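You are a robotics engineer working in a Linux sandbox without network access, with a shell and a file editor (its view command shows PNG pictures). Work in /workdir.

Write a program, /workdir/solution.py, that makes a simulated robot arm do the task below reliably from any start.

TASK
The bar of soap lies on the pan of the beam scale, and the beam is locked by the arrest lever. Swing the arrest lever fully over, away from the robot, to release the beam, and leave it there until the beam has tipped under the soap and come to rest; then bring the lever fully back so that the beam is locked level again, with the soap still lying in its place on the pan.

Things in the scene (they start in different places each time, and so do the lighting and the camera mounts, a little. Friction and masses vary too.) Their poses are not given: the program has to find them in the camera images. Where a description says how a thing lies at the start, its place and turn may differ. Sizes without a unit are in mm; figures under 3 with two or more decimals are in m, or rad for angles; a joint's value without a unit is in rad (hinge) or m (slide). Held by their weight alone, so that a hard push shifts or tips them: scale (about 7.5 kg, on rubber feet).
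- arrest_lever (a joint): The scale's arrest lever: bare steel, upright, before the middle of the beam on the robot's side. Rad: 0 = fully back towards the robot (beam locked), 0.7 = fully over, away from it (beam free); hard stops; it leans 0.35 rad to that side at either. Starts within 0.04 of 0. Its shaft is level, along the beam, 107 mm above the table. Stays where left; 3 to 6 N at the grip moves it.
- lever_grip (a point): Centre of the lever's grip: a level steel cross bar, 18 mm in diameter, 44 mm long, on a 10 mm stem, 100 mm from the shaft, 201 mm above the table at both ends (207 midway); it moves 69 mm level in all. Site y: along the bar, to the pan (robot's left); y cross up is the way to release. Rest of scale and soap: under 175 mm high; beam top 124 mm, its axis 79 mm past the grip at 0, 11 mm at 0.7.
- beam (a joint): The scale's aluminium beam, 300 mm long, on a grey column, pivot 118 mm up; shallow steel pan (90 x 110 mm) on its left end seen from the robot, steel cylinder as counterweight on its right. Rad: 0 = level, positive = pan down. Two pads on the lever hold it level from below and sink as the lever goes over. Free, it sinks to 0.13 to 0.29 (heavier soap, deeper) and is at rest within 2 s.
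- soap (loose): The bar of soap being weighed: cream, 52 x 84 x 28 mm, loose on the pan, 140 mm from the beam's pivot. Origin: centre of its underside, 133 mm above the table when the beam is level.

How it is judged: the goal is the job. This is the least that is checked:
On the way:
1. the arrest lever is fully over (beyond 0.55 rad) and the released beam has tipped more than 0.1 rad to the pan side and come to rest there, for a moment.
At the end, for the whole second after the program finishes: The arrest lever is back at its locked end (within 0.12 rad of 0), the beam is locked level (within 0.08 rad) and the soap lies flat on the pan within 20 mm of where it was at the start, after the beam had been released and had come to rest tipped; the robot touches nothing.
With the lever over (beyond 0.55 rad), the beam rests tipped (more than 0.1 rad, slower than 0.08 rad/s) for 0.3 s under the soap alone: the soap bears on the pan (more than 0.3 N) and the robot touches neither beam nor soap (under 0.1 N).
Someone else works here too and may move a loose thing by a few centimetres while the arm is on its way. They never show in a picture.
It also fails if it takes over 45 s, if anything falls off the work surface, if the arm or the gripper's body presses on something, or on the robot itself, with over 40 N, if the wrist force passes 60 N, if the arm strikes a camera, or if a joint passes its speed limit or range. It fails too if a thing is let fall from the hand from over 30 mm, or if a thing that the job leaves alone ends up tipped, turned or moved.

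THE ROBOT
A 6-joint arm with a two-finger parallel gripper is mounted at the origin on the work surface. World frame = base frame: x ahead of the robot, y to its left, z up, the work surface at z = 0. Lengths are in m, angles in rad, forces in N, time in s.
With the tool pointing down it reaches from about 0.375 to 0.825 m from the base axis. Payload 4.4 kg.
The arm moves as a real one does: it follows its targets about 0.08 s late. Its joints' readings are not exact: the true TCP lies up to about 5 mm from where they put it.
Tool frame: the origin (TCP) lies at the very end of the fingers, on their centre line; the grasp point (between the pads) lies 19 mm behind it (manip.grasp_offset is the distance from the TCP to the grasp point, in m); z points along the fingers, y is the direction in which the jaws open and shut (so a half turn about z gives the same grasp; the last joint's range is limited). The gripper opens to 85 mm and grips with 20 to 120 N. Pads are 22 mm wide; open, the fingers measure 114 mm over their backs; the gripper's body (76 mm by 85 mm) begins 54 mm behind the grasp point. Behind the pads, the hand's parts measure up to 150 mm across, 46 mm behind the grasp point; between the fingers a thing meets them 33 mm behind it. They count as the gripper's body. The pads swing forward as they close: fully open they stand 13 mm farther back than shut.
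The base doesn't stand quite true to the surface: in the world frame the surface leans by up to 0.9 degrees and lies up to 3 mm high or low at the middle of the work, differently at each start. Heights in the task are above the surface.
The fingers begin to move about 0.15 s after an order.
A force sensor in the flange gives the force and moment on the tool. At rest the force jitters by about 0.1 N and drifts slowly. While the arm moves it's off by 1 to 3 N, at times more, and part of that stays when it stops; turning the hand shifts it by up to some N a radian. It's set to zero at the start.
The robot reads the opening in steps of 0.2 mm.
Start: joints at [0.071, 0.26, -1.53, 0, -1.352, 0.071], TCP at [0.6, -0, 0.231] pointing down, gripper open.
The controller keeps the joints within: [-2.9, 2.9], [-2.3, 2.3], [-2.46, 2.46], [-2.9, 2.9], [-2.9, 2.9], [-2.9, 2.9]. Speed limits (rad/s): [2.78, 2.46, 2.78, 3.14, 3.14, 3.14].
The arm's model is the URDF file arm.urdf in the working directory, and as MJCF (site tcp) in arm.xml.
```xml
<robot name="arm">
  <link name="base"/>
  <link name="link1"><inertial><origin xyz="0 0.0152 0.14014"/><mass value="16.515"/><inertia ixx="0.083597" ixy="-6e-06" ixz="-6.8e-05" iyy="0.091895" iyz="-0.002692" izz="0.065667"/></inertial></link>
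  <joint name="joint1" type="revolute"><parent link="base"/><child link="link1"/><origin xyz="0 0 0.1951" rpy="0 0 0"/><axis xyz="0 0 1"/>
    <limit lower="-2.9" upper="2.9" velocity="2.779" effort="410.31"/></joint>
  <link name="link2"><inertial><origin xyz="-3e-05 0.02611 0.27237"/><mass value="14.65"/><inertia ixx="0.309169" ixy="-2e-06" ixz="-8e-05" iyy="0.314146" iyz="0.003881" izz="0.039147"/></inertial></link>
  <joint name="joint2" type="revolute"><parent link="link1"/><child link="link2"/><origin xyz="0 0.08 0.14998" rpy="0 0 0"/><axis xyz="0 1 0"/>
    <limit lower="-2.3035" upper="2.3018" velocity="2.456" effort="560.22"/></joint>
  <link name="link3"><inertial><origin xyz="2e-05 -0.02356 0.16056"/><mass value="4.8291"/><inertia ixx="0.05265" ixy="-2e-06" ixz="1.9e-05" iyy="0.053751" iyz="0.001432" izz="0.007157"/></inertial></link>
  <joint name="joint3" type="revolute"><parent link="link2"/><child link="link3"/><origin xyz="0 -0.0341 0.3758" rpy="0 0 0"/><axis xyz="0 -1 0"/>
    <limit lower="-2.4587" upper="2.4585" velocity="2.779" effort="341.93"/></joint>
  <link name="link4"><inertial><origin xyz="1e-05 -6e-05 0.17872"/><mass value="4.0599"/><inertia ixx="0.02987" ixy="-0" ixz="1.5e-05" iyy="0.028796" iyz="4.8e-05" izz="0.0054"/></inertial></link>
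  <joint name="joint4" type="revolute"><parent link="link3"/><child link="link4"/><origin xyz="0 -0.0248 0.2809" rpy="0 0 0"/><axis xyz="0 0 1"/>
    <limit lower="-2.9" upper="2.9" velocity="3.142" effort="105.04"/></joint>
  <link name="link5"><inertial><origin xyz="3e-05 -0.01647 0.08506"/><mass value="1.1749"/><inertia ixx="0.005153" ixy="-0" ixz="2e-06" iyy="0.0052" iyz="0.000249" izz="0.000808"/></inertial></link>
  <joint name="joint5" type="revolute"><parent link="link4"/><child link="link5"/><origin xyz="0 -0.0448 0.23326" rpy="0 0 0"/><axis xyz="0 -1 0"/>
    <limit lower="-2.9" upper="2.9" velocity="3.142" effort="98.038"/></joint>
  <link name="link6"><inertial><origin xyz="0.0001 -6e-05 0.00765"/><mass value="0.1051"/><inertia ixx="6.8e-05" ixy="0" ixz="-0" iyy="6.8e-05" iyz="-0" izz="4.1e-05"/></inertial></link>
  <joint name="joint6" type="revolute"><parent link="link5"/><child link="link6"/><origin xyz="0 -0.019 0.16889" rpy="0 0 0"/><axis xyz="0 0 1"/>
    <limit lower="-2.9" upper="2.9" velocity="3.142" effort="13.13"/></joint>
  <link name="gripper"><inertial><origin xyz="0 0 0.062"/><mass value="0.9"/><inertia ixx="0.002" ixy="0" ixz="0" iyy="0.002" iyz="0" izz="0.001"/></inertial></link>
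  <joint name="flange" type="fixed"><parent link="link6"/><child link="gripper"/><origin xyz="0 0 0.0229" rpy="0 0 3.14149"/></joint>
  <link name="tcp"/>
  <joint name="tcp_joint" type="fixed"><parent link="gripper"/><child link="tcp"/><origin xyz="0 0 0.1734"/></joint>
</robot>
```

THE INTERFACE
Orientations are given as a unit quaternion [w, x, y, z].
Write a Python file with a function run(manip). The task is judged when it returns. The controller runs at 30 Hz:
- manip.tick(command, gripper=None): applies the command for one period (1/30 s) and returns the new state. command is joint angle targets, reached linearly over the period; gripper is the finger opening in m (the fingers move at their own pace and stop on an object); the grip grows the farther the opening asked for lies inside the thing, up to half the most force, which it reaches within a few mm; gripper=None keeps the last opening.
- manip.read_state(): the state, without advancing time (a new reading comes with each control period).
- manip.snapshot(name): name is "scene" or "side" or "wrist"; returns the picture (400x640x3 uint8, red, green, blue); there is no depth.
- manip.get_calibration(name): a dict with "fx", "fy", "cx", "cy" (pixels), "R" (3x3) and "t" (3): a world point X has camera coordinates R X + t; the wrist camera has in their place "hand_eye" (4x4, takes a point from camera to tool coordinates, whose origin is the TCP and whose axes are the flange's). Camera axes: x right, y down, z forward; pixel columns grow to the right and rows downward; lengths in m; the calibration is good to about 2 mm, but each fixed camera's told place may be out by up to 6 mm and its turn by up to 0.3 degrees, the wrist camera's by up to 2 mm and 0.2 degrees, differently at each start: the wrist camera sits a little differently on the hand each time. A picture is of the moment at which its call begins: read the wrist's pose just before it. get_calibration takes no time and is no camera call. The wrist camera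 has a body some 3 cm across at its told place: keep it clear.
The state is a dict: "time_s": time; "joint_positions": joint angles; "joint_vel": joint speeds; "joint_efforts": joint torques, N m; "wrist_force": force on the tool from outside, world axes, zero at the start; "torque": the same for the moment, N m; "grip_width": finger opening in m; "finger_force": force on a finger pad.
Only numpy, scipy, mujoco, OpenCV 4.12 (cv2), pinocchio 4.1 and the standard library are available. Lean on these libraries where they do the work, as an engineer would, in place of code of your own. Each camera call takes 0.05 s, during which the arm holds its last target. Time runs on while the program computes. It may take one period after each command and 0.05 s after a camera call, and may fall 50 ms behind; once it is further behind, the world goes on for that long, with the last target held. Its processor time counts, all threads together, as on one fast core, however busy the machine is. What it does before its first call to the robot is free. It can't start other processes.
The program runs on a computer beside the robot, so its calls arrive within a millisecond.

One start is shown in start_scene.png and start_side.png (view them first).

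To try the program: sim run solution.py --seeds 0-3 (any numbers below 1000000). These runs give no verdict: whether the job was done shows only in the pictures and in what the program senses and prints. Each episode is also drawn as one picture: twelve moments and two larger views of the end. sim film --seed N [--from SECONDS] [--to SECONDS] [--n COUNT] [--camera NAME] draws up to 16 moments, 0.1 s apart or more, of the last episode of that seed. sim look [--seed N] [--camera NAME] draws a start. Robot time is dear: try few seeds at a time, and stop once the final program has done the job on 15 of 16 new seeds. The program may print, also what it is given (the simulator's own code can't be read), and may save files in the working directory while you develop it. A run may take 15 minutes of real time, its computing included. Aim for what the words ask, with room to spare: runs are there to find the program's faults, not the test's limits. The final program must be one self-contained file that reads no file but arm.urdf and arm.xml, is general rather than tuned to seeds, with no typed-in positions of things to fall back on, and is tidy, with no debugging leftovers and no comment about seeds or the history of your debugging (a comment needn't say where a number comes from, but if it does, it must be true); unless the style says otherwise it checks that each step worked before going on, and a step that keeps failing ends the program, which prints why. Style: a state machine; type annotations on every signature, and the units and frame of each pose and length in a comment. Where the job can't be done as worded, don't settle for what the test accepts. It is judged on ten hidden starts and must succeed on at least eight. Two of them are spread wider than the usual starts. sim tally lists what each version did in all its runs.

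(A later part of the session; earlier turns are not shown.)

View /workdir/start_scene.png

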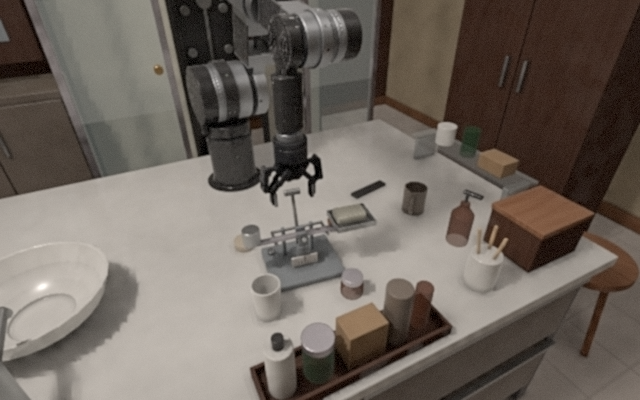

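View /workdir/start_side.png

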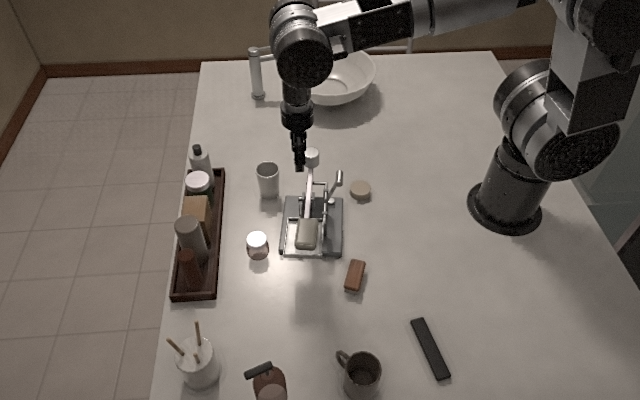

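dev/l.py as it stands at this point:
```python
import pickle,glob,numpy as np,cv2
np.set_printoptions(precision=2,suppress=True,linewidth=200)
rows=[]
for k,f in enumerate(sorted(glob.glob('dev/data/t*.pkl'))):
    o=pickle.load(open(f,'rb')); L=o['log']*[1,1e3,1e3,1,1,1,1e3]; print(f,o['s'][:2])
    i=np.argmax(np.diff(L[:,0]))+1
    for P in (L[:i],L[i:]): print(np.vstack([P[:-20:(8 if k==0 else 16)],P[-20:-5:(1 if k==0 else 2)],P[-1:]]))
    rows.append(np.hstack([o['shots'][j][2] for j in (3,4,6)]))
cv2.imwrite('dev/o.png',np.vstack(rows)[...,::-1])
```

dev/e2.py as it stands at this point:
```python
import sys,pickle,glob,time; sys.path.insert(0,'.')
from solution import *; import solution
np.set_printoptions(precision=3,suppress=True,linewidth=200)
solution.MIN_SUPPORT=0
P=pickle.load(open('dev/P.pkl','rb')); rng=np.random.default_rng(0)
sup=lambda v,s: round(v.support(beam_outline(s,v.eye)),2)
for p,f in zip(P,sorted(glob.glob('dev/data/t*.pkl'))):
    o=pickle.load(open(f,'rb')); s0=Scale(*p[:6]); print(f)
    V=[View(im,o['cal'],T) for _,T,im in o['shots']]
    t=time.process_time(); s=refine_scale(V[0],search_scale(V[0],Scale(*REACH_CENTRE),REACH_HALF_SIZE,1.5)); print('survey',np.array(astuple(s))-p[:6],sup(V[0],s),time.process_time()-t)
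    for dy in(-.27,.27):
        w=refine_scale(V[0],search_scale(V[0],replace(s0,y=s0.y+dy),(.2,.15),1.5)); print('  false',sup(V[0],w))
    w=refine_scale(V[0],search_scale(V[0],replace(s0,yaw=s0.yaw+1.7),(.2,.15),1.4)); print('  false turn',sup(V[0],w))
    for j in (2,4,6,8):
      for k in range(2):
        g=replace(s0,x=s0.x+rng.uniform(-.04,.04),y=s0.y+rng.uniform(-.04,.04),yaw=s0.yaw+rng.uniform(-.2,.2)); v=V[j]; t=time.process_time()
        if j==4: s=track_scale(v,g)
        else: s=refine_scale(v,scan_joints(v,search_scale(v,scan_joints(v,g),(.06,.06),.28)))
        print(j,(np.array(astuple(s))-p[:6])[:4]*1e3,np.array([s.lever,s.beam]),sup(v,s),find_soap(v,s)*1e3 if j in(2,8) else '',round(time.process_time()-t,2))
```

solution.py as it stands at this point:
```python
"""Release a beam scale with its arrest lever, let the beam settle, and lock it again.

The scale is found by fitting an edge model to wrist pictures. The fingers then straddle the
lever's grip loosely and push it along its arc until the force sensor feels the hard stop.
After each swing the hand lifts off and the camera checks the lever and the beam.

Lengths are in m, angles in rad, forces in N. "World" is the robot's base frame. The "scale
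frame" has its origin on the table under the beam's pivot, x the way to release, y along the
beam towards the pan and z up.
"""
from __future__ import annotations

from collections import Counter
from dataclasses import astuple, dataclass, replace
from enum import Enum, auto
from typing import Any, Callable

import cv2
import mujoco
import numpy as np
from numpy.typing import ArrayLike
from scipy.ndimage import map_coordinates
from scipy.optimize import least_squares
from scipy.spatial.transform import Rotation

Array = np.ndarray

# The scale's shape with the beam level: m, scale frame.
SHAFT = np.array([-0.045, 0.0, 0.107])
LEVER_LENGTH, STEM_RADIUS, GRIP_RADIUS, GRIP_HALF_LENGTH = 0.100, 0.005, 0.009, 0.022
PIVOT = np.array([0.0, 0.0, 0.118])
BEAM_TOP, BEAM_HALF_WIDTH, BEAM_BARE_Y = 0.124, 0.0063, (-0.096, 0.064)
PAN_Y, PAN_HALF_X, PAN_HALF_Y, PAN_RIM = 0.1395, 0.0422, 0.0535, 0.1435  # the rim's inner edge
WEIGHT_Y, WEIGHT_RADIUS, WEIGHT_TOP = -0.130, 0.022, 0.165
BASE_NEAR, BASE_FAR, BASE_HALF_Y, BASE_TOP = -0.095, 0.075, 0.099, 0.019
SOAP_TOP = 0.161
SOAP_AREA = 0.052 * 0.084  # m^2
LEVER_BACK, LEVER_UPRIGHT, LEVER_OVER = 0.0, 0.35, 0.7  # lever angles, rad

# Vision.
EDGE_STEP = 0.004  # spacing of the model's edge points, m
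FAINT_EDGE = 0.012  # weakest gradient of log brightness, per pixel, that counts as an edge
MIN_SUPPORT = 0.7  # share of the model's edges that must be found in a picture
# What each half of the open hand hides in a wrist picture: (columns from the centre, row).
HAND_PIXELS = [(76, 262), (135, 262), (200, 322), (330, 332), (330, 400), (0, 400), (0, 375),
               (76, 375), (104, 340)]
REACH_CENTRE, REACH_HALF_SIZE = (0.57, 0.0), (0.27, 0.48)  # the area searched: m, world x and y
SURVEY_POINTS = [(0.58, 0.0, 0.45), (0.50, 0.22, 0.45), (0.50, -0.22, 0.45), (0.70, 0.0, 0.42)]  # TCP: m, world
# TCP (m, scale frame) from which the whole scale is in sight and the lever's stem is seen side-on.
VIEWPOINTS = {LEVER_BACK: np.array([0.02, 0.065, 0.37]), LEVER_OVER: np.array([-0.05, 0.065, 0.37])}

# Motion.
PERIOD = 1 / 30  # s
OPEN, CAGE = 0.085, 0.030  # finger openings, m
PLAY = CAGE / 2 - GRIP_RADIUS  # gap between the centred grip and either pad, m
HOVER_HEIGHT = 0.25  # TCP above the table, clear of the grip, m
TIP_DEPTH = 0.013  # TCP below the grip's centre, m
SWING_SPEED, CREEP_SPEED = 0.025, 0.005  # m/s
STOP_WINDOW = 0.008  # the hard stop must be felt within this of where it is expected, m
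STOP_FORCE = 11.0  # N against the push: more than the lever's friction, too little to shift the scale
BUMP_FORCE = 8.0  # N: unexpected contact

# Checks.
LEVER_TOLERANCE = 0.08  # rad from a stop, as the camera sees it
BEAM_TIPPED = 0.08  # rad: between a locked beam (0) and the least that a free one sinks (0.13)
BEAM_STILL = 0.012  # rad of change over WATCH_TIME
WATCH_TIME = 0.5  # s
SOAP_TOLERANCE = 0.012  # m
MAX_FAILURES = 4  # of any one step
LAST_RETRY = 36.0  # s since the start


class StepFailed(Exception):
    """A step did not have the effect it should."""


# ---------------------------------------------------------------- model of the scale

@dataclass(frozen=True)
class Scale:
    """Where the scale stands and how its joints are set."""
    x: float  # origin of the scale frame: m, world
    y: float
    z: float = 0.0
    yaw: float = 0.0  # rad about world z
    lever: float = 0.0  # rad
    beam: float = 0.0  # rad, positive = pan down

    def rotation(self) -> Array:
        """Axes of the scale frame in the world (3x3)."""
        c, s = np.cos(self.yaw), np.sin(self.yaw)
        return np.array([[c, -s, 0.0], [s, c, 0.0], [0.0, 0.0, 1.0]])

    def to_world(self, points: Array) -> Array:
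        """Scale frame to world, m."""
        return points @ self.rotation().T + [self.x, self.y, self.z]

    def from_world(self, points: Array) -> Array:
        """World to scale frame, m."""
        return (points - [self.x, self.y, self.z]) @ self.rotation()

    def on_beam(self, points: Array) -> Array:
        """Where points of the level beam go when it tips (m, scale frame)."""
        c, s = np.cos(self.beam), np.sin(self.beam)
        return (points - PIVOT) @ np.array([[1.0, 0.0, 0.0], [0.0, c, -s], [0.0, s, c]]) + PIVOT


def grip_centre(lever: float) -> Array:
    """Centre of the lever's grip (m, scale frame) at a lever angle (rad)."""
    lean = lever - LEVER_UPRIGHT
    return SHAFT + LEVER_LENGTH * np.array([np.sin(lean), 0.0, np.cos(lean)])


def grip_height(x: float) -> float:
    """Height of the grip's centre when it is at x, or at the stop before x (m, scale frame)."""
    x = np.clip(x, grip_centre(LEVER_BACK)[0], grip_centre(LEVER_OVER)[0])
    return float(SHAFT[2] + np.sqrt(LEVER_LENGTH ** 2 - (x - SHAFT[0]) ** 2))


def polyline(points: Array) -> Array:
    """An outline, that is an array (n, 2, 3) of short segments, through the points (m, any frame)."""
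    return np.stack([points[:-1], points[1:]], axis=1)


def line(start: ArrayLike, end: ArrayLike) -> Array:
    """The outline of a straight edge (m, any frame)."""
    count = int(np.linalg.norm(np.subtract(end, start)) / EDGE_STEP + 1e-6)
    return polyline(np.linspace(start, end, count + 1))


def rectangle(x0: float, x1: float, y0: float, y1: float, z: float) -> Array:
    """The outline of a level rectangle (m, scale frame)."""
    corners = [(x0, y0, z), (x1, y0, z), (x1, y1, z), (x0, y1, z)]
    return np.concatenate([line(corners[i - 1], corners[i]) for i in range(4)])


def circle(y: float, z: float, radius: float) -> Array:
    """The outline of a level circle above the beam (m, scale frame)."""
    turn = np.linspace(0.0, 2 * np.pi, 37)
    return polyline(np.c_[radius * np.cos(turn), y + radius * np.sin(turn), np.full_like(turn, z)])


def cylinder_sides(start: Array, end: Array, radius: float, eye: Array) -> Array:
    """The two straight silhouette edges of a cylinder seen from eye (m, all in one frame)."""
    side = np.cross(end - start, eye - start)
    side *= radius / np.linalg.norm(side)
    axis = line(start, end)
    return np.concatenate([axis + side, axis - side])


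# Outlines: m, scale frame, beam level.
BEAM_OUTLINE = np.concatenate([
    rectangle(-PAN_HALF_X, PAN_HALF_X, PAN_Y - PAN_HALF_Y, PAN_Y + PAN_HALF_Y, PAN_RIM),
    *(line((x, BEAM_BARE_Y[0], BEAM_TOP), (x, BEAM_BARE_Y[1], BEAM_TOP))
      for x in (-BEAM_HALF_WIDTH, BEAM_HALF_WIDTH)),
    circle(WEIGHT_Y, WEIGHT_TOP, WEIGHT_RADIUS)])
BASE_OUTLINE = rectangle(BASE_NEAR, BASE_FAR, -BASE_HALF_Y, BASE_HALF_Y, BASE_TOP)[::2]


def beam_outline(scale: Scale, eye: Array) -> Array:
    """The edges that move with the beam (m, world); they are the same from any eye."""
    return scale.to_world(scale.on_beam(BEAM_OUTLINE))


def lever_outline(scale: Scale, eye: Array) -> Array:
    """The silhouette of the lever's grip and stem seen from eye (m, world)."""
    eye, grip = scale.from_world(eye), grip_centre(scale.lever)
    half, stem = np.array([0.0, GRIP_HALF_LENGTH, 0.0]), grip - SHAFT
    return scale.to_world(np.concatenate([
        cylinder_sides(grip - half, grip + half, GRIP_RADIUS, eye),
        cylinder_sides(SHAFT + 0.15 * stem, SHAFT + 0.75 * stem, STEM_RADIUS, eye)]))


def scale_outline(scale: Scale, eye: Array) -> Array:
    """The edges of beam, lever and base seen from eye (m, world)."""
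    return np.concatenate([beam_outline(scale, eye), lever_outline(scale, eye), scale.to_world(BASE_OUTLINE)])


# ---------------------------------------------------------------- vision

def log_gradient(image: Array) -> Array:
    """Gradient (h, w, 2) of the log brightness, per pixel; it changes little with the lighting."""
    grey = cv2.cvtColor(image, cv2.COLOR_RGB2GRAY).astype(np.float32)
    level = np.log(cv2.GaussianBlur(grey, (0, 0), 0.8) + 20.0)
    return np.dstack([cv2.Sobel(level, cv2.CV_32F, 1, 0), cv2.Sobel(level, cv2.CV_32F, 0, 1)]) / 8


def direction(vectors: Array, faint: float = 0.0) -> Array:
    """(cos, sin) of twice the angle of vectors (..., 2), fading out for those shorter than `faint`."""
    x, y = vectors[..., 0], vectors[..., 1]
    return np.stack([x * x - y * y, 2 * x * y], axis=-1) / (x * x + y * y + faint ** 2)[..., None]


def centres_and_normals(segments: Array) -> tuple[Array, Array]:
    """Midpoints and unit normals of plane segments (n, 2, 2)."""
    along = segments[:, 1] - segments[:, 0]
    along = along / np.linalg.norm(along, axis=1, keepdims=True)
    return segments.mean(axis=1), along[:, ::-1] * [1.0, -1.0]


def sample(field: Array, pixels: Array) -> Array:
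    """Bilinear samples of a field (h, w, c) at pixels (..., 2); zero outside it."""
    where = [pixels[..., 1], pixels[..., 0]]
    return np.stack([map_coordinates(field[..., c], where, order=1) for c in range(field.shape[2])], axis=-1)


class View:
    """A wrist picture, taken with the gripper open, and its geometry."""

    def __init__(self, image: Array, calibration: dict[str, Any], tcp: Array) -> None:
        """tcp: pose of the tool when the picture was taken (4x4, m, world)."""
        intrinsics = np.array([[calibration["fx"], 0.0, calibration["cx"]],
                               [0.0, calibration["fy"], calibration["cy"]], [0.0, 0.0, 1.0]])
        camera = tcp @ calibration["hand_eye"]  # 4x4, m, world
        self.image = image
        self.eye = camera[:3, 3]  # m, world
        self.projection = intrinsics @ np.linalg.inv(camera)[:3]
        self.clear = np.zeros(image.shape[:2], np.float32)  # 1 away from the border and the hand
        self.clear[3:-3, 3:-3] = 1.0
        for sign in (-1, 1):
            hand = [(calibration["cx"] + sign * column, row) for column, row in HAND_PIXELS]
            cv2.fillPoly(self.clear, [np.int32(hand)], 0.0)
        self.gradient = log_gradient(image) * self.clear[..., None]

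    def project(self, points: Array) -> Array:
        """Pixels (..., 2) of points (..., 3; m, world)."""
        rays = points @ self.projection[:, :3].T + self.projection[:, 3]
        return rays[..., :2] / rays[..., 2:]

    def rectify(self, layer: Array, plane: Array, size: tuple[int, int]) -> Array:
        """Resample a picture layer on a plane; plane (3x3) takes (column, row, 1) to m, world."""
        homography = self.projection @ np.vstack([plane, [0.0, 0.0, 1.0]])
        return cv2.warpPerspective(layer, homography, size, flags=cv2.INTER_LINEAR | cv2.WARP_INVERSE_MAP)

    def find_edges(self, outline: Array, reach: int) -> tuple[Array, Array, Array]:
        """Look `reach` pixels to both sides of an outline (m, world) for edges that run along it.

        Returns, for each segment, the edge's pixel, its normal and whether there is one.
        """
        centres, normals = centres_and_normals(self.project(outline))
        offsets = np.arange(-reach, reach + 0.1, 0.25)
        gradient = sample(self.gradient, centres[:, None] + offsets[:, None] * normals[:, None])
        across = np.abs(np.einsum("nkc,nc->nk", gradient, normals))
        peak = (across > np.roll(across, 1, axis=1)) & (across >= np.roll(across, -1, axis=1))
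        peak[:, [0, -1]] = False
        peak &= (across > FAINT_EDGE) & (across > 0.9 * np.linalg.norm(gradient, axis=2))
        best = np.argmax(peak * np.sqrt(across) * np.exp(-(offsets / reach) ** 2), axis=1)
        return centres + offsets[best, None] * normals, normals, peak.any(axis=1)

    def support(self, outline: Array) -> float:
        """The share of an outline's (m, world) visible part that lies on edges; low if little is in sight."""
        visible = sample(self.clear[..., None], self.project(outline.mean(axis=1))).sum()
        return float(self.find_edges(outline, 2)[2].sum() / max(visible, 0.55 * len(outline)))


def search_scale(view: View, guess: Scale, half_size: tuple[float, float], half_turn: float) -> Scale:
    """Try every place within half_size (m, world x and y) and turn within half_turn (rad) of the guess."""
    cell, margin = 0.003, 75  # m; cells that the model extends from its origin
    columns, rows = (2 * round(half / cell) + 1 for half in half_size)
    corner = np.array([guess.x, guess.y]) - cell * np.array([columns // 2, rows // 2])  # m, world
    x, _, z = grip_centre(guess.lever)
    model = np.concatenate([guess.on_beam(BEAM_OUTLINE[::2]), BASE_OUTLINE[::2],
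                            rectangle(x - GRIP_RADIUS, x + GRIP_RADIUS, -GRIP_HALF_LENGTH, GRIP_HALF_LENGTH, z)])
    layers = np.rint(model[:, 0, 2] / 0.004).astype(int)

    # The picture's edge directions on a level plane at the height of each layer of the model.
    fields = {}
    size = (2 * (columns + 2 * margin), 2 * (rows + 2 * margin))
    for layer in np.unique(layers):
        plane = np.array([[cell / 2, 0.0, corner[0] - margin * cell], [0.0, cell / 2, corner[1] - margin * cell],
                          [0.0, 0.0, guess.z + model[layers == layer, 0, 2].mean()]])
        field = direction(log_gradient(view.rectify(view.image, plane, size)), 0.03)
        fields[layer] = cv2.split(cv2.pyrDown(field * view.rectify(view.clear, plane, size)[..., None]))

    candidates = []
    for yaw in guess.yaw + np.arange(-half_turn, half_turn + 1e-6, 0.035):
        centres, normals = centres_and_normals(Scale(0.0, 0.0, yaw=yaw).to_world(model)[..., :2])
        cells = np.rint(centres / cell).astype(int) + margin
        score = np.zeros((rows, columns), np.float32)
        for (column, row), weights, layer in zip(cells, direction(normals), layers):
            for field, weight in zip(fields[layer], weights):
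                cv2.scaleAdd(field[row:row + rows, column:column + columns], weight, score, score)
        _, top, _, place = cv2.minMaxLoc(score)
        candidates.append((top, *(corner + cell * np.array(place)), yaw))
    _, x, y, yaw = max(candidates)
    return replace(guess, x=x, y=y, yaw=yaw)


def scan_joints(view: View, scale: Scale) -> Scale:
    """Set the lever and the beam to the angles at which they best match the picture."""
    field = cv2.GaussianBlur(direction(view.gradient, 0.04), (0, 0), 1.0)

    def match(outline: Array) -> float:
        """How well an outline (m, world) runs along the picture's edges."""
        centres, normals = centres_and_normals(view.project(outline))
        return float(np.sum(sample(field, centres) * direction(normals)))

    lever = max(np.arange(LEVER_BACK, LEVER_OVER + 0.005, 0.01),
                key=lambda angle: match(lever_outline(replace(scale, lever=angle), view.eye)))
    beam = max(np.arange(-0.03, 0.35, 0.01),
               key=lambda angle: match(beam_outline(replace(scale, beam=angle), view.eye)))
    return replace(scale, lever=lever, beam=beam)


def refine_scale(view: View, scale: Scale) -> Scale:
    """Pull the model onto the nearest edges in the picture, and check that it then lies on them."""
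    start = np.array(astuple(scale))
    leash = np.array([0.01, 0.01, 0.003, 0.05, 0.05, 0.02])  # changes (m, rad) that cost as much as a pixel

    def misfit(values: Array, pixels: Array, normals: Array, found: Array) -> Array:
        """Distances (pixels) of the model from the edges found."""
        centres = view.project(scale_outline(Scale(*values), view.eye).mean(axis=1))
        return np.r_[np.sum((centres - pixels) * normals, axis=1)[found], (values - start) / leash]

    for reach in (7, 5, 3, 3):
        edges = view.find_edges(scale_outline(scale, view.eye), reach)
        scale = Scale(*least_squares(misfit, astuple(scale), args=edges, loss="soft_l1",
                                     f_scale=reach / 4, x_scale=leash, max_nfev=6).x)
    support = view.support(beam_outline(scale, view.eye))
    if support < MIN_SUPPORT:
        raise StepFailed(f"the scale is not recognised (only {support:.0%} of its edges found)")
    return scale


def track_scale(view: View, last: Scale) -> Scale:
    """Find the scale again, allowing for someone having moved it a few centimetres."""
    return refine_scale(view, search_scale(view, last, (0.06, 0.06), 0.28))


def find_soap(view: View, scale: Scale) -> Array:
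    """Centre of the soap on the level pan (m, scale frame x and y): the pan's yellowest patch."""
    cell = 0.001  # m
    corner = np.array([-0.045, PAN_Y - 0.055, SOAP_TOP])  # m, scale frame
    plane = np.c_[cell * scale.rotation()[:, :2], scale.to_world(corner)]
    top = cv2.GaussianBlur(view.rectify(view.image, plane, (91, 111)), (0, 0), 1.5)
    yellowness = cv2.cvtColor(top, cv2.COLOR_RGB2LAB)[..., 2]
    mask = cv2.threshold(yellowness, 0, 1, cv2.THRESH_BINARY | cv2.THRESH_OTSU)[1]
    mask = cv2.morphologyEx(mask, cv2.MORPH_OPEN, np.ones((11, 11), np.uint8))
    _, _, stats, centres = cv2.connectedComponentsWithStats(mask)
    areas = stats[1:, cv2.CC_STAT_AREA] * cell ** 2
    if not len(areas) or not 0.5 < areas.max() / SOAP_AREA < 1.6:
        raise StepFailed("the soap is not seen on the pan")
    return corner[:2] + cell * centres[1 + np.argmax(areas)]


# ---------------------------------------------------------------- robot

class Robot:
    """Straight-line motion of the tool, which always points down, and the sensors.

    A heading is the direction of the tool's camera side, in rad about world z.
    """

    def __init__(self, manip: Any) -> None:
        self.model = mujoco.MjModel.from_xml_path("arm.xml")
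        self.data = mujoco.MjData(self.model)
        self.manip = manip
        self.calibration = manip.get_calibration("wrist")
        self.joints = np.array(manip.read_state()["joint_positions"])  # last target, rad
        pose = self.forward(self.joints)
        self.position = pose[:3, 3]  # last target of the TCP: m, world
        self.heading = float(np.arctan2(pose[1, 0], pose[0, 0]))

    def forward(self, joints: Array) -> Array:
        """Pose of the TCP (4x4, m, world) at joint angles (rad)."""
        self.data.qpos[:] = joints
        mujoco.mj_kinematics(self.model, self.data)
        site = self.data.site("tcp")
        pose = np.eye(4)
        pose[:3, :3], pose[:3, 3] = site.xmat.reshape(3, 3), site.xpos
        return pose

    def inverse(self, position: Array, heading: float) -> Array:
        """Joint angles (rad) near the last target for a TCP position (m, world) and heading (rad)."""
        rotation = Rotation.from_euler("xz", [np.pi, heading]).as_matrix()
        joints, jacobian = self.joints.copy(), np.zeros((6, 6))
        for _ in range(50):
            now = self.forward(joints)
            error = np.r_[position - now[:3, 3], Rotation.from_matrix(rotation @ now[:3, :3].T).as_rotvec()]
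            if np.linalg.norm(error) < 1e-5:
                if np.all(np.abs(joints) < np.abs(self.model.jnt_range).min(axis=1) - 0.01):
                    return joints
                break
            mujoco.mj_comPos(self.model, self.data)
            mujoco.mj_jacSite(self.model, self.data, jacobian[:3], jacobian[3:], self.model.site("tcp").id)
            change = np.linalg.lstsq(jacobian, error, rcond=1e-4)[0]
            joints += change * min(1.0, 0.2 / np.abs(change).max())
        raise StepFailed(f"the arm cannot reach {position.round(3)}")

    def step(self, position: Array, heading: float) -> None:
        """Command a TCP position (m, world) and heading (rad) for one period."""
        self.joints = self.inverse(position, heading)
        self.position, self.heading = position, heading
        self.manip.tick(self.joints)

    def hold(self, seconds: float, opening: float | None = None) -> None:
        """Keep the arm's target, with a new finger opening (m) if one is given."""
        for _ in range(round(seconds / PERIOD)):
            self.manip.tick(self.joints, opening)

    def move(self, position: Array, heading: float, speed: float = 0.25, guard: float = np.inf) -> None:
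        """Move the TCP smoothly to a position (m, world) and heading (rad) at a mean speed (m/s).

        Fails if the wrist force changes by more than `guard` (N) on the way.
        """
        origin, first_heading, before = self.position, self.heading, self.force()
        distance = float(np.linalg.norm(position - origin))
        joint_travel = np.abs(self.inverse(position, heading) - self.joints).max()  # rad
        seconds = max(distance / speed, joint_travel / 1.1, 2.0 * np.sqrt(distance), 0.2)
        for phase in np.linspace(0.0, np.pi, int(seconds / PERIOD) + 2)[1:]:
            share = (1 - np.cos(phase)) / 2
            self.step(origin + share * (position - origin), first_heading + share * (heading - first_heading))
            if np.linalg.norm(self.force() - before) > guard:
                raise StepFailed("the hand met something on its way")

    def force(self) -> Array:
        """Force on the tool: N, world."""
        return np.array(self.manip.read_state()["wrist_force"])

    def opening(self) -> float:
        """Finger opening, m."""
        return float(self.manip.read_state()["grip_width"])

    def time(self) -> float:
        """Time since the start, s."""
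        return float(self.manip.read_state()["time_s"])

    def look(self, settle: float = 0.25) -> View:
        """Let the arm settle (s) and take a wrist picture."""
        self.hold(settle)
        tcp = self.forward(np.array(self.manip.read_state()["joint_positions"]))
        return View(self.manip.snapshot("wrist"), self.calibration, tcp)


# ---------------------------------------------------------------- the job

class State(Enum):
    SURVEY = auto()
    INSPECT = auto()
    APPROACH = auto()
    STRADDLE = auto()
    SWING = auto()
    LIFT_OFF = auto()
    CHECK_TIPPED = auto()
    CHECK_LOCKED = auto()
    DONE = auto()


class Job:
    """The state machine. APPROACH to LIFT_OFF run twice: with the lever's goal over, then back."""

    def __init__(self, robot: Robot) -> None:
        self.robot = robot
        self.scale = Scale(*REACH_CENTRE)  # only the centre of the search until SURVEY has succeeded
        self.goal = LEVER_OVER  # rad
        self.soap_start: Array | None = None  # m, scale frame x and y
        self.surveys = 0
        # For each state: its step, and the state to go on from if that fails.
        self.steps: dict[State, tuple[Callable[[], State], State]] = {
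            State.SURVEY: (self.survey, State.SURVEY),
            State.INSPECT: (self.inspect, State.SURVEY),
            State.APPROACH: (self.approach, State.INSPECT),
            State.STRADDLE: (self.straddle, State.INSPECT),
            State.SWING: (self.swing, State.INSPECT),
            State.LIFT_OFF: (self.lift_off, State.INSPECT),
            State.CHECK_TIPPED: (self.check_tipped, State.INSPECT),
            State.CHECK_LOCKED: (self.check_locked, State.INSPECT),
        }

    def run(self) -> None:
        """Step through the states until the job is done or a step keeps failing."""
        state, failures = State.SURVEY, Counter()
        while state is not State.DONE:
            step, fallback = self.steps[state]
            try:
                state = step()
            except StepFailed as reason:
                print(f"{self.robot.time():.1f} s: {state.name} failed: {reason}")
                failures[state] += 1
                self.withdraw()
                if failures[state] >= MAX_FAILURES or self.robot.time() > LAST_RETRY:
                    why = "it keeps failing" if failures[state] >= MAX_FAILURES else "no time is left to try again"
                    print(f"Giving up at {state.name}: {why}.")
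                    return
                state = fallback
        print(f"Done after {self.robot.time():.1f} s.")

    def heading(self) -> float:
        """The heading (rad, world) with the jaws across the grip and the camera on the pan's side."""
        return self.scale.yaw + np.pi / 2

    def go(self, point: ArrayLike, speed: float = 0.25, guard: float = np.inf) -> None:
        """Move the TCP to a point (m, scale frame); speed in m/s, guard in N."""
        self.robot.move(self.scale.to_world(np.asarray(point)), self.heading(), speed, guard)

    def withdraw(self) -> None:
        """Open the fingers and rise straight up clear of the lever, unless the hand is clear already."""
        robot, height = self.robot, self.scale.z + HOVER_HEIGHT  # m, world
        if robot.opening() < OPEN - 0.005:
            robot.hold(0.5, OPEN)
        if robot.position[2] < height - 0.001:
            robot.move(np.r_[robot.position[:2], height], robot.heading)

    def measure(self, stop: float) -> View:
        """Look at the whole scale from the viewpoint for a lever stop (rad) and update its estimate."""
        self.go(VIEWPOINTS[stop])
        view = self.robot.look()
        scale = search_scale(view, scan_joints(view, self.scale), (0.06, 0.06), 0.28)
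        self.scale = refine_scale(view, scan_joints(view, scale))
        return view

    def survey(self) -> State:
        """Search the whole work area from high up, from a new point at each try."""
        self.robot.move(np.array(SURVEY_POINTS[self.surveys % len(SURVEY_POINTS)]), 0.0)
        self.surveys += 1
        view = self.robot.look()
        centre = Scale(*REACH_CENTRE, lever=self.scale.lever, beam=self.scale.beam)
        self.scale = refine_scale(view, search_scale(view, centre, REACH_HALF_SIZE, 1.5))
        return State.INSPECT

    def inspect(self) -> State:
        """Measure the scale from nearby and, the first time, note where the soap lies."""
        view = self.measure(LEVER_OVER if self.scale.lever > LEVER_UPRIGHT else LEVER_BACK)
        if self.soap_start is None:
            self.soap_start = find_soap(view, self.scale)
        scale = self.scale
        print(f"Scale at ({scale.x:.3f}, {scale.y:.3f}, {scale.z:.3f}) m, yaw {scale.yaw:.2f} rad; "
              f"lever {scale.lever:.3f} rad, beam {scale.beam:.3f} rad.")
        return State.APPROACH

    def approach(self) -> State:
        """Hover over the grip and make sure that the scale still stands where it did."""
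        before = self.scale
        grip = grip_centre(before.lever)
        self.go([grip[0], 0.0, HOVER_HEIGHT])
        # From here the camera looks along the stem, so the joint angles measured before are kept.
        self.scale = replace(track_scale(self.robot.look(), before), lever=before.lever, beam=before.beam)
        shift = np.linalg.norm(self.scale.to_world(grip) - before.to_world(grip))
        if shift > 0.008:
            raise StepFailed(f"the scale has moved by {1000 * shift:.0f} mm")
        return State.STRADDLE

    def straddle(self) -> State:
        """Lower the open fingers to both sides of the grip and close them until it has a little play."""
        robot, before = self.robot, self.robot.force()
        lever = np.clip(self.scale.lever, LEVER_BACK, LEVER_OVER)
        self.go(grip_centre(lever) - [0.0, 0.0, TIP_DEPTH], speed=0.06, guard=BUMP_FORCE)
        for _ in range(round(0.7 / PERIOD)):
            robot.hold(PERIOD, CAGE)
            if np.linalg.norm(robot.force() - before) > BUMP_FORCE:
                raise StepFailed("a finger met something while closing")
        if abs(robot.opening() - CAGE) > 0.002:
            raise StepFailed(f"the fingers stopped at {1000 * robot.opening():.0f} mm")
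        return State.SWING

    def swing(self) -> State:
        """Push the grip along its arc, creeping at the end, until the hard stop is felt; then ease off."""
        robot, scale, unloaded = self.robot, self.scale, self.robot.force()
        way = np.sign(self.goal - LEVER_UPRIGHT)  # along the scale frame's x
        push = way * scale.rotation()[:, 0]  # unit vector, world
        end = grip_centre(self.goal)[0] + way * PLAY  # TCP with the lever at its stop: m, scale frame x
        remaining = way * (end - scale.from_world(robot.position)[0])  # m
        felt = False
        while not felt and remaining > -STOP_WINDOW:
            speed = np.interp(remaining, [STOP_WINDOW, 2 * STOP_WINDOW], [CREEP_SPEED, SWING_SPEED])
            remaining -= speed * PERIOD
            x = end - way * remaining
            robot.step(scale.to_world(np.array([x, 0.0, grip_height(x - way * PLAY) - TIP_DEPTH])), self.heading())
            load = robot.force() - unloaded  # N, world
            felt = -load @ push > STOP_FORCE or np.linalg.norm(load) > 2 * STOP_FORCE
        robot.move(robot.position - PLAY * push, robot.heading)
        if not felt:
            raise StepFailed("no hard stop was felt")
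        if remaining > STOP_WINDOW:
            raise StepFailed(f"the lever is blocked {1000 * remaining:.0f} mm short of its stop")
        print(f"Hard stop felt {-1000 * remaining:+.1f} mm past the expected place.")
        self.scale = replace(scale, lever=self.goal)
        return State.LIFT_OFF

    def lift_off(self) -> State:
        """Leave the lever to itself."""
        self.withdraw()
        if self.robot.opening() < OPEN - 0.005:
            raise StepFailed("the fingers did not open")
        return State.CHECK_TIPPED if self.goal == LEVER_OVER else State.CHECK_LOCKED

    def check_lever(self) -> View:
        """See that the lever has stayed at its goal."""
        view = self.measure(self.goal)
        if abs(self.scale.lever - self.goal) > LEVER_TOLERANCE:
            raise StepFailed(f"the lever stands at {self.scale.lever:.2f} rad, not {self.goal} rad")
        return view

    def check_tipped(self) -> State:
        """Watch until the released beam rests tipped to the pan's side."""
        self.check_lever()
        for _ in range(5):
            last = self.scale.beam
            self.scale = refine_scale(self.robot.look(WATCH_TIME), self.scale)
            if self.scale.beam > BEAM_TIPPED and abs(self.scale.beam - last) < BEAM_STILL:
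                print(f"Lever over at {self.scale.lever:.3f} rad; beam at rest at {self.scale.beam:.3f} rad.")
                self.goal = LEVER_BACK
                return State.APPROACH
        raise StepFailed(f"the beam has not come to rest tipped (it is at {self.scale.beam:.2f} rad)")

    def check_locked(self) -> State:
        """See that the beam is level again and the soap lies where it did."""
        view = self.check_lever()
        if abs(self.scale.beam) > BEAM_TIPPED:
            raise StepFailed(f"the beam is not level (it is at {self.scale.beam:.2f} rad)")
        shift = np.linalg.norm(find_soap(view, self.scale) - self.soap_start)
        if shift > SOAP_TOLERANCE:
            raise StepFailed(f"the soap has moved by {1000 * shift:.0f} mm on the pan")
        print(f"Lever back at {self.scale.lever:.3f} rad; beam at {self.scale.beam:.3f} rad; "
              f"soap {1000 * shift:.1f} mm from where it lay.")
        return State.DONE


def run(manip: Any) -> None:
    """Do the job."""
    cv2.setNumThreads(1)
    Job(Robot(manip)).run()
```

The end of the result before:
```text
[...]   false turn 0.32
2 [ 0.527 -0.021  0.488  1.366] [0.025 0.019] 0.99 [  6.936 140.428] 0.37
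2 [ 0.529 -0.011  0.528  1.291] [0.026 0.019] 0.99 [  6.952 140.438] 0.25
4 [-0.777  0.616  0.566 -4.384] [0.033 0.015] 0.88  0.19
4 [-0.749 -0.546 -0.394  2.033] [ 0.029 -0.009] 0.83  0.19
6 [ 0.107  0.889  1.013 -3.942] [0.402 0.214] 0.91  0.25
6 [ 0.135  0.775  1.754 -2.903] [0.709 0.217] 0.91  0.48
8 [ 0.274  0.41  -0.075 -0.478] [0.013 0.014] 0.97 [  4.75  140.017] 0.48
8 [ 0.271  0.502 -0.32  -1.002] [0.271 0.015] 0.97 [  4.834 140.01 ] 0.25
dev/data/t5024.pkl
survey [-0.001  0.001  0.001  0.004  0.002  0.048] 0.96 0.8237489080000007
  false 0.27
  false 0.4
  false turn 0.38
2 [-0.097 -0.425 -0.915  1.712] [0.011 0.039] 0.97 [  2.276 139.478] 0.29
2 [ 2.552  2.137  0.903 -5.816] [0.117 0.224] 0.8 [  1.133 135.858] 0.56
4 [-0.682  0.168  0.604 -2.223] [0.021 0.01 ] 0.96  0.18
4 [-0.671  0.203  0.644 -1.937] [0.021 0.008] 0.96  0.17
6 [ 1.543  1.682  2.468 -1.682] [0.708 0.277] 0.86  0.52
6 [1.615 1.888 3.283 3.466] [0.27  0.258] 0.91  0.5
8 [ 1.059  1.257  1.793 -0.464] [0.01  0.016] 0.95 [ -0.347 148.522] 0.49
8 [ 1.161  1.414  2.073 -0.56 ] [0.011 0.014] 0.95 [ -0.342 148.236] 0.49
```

```bash
cd /workdir; cat > dev/e3.py <<'E'
import sys,pickle,glob,time; sys.path.insert(0,'.')
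from solution import *; import solution
P=pickle.load(open('dev/P.pkl','rb')); rows=[]
for p,f,b in zip(P,sorted(glob.glob('dev/data/t*.pkl')),(.175,.215,.265)):
    o=pickle.load(open(f,'rb')); s0=Scale(*p[:6]); r=[]
    for j in (0,3,4,5,6,7,8):
        _,T,im=o['shots'][j]; v=View(im,o['cal'],T); s=refine_scale(v,replace(s0,beam=b,lever=.7) if j in(5,6) else s0); c=.0005
        W=lambda q:s.to_world(s.on_beam(np.array(q))); O=W([-.06,.21,.156])
        I=v.rectify(im,np.c_[W([-.06+c,.21,.156])-O,W([-.06,.21-c,.156])-O,O],(240,280))[...,::-1].copy()
        for y in(56,224): cv2.line(I,(0,y),(240,y),(0,255,0))
        r.append(I)
    rows.append(np.hstack(r))
cv2.imwrite('dev/o.png',cv2.convertScaleAbs(np.vstack(rows),alpha=1.3))
E
python3 dev/e3.py
```

View /workdir/dev/o.png

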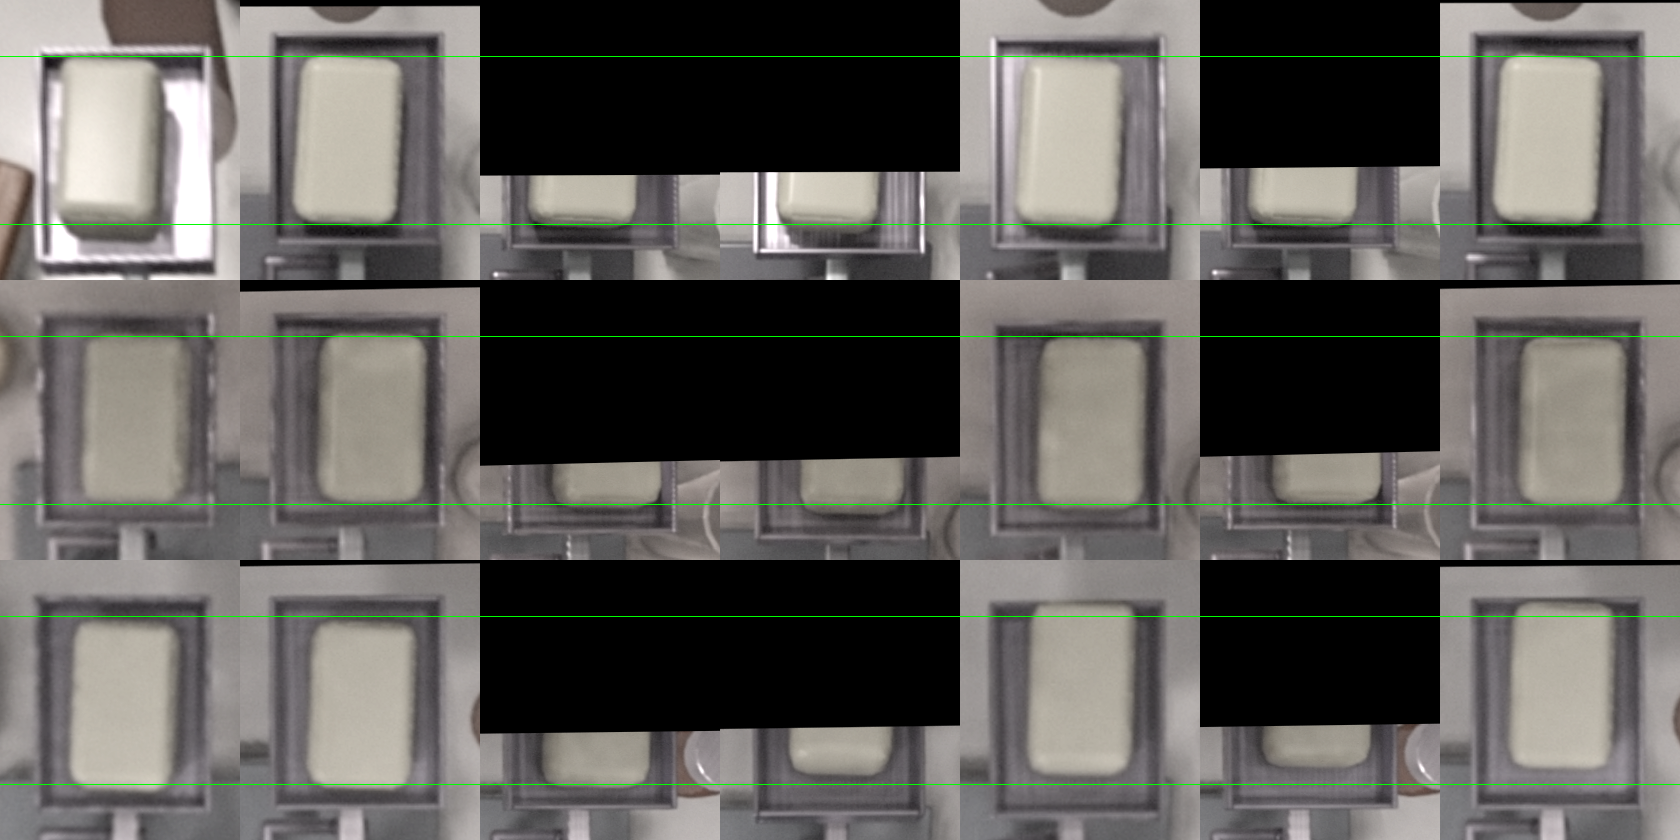

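```bash
cd /workdir; python3 - <<'E'
s=open('solution.py').read()
def rep(a,b):
    global s
    assert s.count(a)==1,a
    s=s.replace(a,b)
rep('''SWING_SPEED, CREEP_SPEED = 0.025, 0.005  # m/s
''','''SWING_SPEED = {LEVER_OVER: 0.012, LEVER_BACK: 0.022}  # m/s; a slow release keeps the beam from overshooting
CREEP_SPEED = 0.005  # m/s
''')
rep('''            speed = np.interp(remaining, [STOP_WINDOW, 2 * STOP_WINDOW], [CREEP_SPEED, SWING_SPEED])
''','''            speed = np.interp(remaining, [STOP_WINDOW, 1.5 * STOP_WINDOW], [CREEP_SPEED, SWING_SPEED[self.goal]])
''')
rep('''        scale = search_scale(view, scan_joints(view, self.scale), (0.06, 0.06), 0.28)
        self.scale = refine_scale(view, scan_joints(view, scale))
''','''        self.scale = refine_scale(view, scan_joints(view, track_scale(view, self.scale)))
''')
rep('''    return refine_scale(view, search_scale(view, last, (0.06, 0.06), 0.28))
''','''    found = search_scale(view, last, (0.06, 0.06), 0.28)
    return refine_scale(view, scan_beam(view, found))
''')
a=s.index('def scan_joints'); b=s.index('def refine_scale')
s=s[:a]+'''def best_match(view: View, candidates: list[Scale], outline: Callable[[Scale, Array], Array]) -> Scale:
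    """The candidate whose outline (m, world) runs best along the picture's edges."""
    field = cv2.GaussianBlur(direction(view.gradient, 0.04), (0, 0), 1.0)
    scores = []
    for candidate in candidates:
        centres, normals = centres_and_normals(view.project(outline(candidate, view.eye)))
        scores.append(np.sum(sample(field, centres) * direction(normals)))
    return candidates[int(np.argmax(scores))]


def scan_beam(view: View, scale: Scale) -> Scale:
    """Try the beam at every angle of its range."""
    return best_match(view, [replace(scale, beam=angle) for angle in np.arange(-0.03, 0.35, 0.01)], beam_outline)


def scan_lever(view: View, scale: Scale) -> Scale:
    """Try the lever at every angle of its range."""
    angles = np.linspace(LEVER_BACK, LEVER_OVER, 71)
    return best_match(view, [replace(scale, lever=angle) for angle in angles], lever_outline)


'''+s[b:]
rep("scan_joints(view, track_scale","scan_lever(view, track_scale")
rep('''    half, stem = np.array([0.0, GRIP_HALF_LENGTH, 0.0]), grip - SHAFT
''','''    half, stem = np.array([0.0, GRIP_HALF_LENGTH, 0.0]), grip - SHAFT
    turn = np.linspace(-1.0, 1.0, 9)
    arc = polyline(grip + GRIP_RADIUS * np.c_[np.sin(turn), np.zeros_like(turn), np.cos(turn)])
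''')
rep('''GRIP_RADIUS, eye),
''','''GRIP_RADIUS, eye), arc - half, arc + half,
''')
rep("np.array([-0.05, 0.065, 0.37])","np.array([-0.09, 0.065, 0.37])")
rep("        self.scale = replace(scale, lever=self.goal)\n","        self.scale = replace(scale, lever=self.goal, beam=BEAM_FREE if self.goal == LEVER_OVER else 0.0)\n")
rep("# lever angles, rad\n","# lever angles, rad\nBEAM_FREE = 0.21  # middle of the range to which the free beam sinks, rad\n")
rep("SOAP_TOLERANCE = 0.012","SOAP_TOLERANCE = 0.018")
rep('''            raise StepFailed(f"the soap has moved by {1000 * shift:.0f} mm on the pan")
''','''            print(f"Giving up: the beam is locked, but the soap has moved by {1000 * shift:.0f} mm on the pan.")
            return State.FAILED
''')
rep("    DONE = auto()\n","    DONE = auto()\n    FAILED = auto()\n")
a=s.index('        while state is not State.DONE'); b=s.index('    def heading(self)')
s=s[:a]+'''        while state in self.steps:
            step, fallback = self.steps[state]
            try:
                state = step()
            except StepFailed as reason:
                print(f"{self.robot.time():.1f} s: {state.name} failed: {reason}.")
                failures[state] += 1
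                self.withdraw()
                if failures[state] >= MAX_FAILURES:
                    print(f"Giving up: {state.name} keeps failing.")
                    fallback = State.FAILED
                elif self.robot.time() > LAST_RETRY:
                    print("Giving up: no time is left to try again.")
                    fallback = State.FAILED
                state = fallback
        print(f"{state.name} after {self.robot.time():.1f} s.")

'''+s[b:]
open('solution.py','w').write(s)
e=open('dev/e2.py').read()
e=e.replace("refine_scale(v,scan_joints(v,search_scale(v,scan_joints(v,g),(.06,.06),.28)))","refine_scale(v,scan_lever(v,track_scale(v,replace(g,lever=.7,beam=.21) if j==6 else g)))").replace("range(2)","range(3)")
open('dev/e2.py','w').write(e)
E
python3 dev/e2.py | grep -v false
cat > dev/mk.sh <<'E'
cat solution.py > dev/logged.py
cat >> dev/logged.py <<'F'

import pickle,os
_run=run
def run(manip):
    shots=[]; look=Robot.look
    def logged(self,settle=.25):
        v=look(self,settle); shots.append((v.image,self.forward(np.array(manip.read_state()["joint_positions"])))); return v
    Robot.look=logged
    cv2.setNumThreads(1); job=Job(Robot(manip)); job.run()
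    print(os.getpid()); pickle.dump(dict(cal=job.robot.calibration,shots=shots,s=astuple(job.scale)),open('dev/data/r%d.pkl'%os.getpid(),'wb'))
F
E
```

```text
dev/data/t5022.pkl
survey [-0.002 -0.001 -0.001 -0.003 -0.014 -0.018] 0.94 0.9312933920000002
2 [0.432 0.272 1.03  1.215] [ 0.026 -0.003] 0.94 [ -5.148 139.665] 0.42
2 [  0.835   0.554   0.2   -11.582] [0.024 0.037] 0.94 [ -7.308 139.325] 0.33
2 [0.478 0.32  1.178 0.98 ] [ 0.026 -0.004] 0.95 [ -5.291 139.678] 0.24
4 [ 0.145  0.276 -0.415  2.917] [ 0.023 -0.002] 0.96  0.14
4 [ 0.413 -0.805 -1.814 -1.816] [0.021 0.058] 0.89  0.2
4 [ 0.149  0.247 -0.48   2.05 ] [0.024 0.   ] 0.95  0.21
6 [ 0.042  0.184 -0.122  3.708] [0.703 0.174] 0.93  0.44
6 [ 0.036  0.196 -0.058  3.764] [0.704 0.174] 0.93  0.45
6 [ 0.043  0.178 -0.089  3.686] [0.704 0.174] 0.93  0.44
8 [ 0.22  -0.069 -0.512  1.649] [-0.004 -0.02 ] 0.96 [ -6.372 139.889] 0.33
8 [ 0.221 -0.077 -0.531  1.647] [-0.004 -0.019] 0.96 [ -6.371 139.9  ] 0.32
8 [ 0.214 -0.059 -0.517  1.641] [-0.004 -0.019] 0.96 [ -6.338 139.954] 0.33
dev/data/t5023.pkl
survey [-0.002 -0.001 -0.003  0.006 -0.004  0.017] 0.92 0.8400981610000002
2 [ 0.535 -0.012  0.509  1.336] [0.026 0.018] 0.99 [  6.895 140.377] 0.22
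2 [ 0.534 -0.013  0.51   1.34 ] [0.026 0.018] 0.99 [  6.968 140.447] 0.23
2 [ 0.529 -0.02   0.486  1.366] [0.026 0.019] 0.99 [  6.936 140.428] 0.23
4 [-0.548 -0.585 -1.198  1.523] [ 0.027 -0.012] 0.82  0.16
4 [-0.588 -0.581 -1.119  1.207] [ 0.028 -0.012] 0.83  0.17
4 [-0.725  0.586  0.449 -5.414] [0.034 0.016] 0.88  0.19
6 [-0.021 -0.264  0.219 -8.714] [0.713 0.263] 0.89  0.34
6 [ 0.059  0.792  1.637 -3.812] [0.711 0.218] 0.93  0.39
6 [ 0.059  0.79   1.625 -3.652] [0.711 0.218] 0.92  0.38
8 [ 0.291  0.403 -0.156 -0.297] [0.013 0.014] 0.97 [  4.906 139.969] 0.27
8 [ 0.296  0.396 -0.143 -0.227] [0.013 0.014] 0.97 [  4.936 139.952] 0.22
8 [ 0.291  0.401 -0.156 -0.295] [0.013 0.014] 0.97 [  4.944 139.916] 0.26
dev/data/t5024.pkl
survey [-0.     0.001  0.001  0.003  0.001  0.045] 0.97 0.7657553750000012
2 [-0.092 -0.423 -0.87   1.747] [0.011 0.039] 0.97 [  2.269 139.517] 0.22
2 [-0.094 -0.425 -0.88   1.666] [0.011 0.039] 0.97 [  2.249 139.452] 0.24
2 [-0.095 -0.426 -0.865  1.619] [0.011 0.038] 0.97 [  2.258 139.483] 0.27
4 [-0.443  0.073 -0.082 -3.922] [0.018 0.012] 0.95  0.19
4 [-0.52   0.178  0.294 -3.208] [0.02  0.011] 0.95  0.15
4 [-0.569  0.188  0.449 -2.833] [0.021 0.01 ] 0.95  0.15
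6 [1.673 2.075 3.122 1.051] [0.709 0.263] 0.89  0.37
6 [ 1.389  1.553  2.08  -5.078] [0.709 0.291] 0.85  0.36
6 [1.734 1.954 2.932 2.629] [0.708 0.26 ] 0.88  0.38
8 [ 1.093  1.311  1.854 -0.713] [0.009 0.016] 0.95 [ -0.324 148.355] 0.3
8 [ 1.16   1.421  2.089 -0.541] [0.01  0.014] 0.95 [ -0.341 148.239] 0.32
8 [ 1.096  1.298  1.846 -0.627] [0.009 0.016] 0.95 [ -0.288 148.399] 0.33
```

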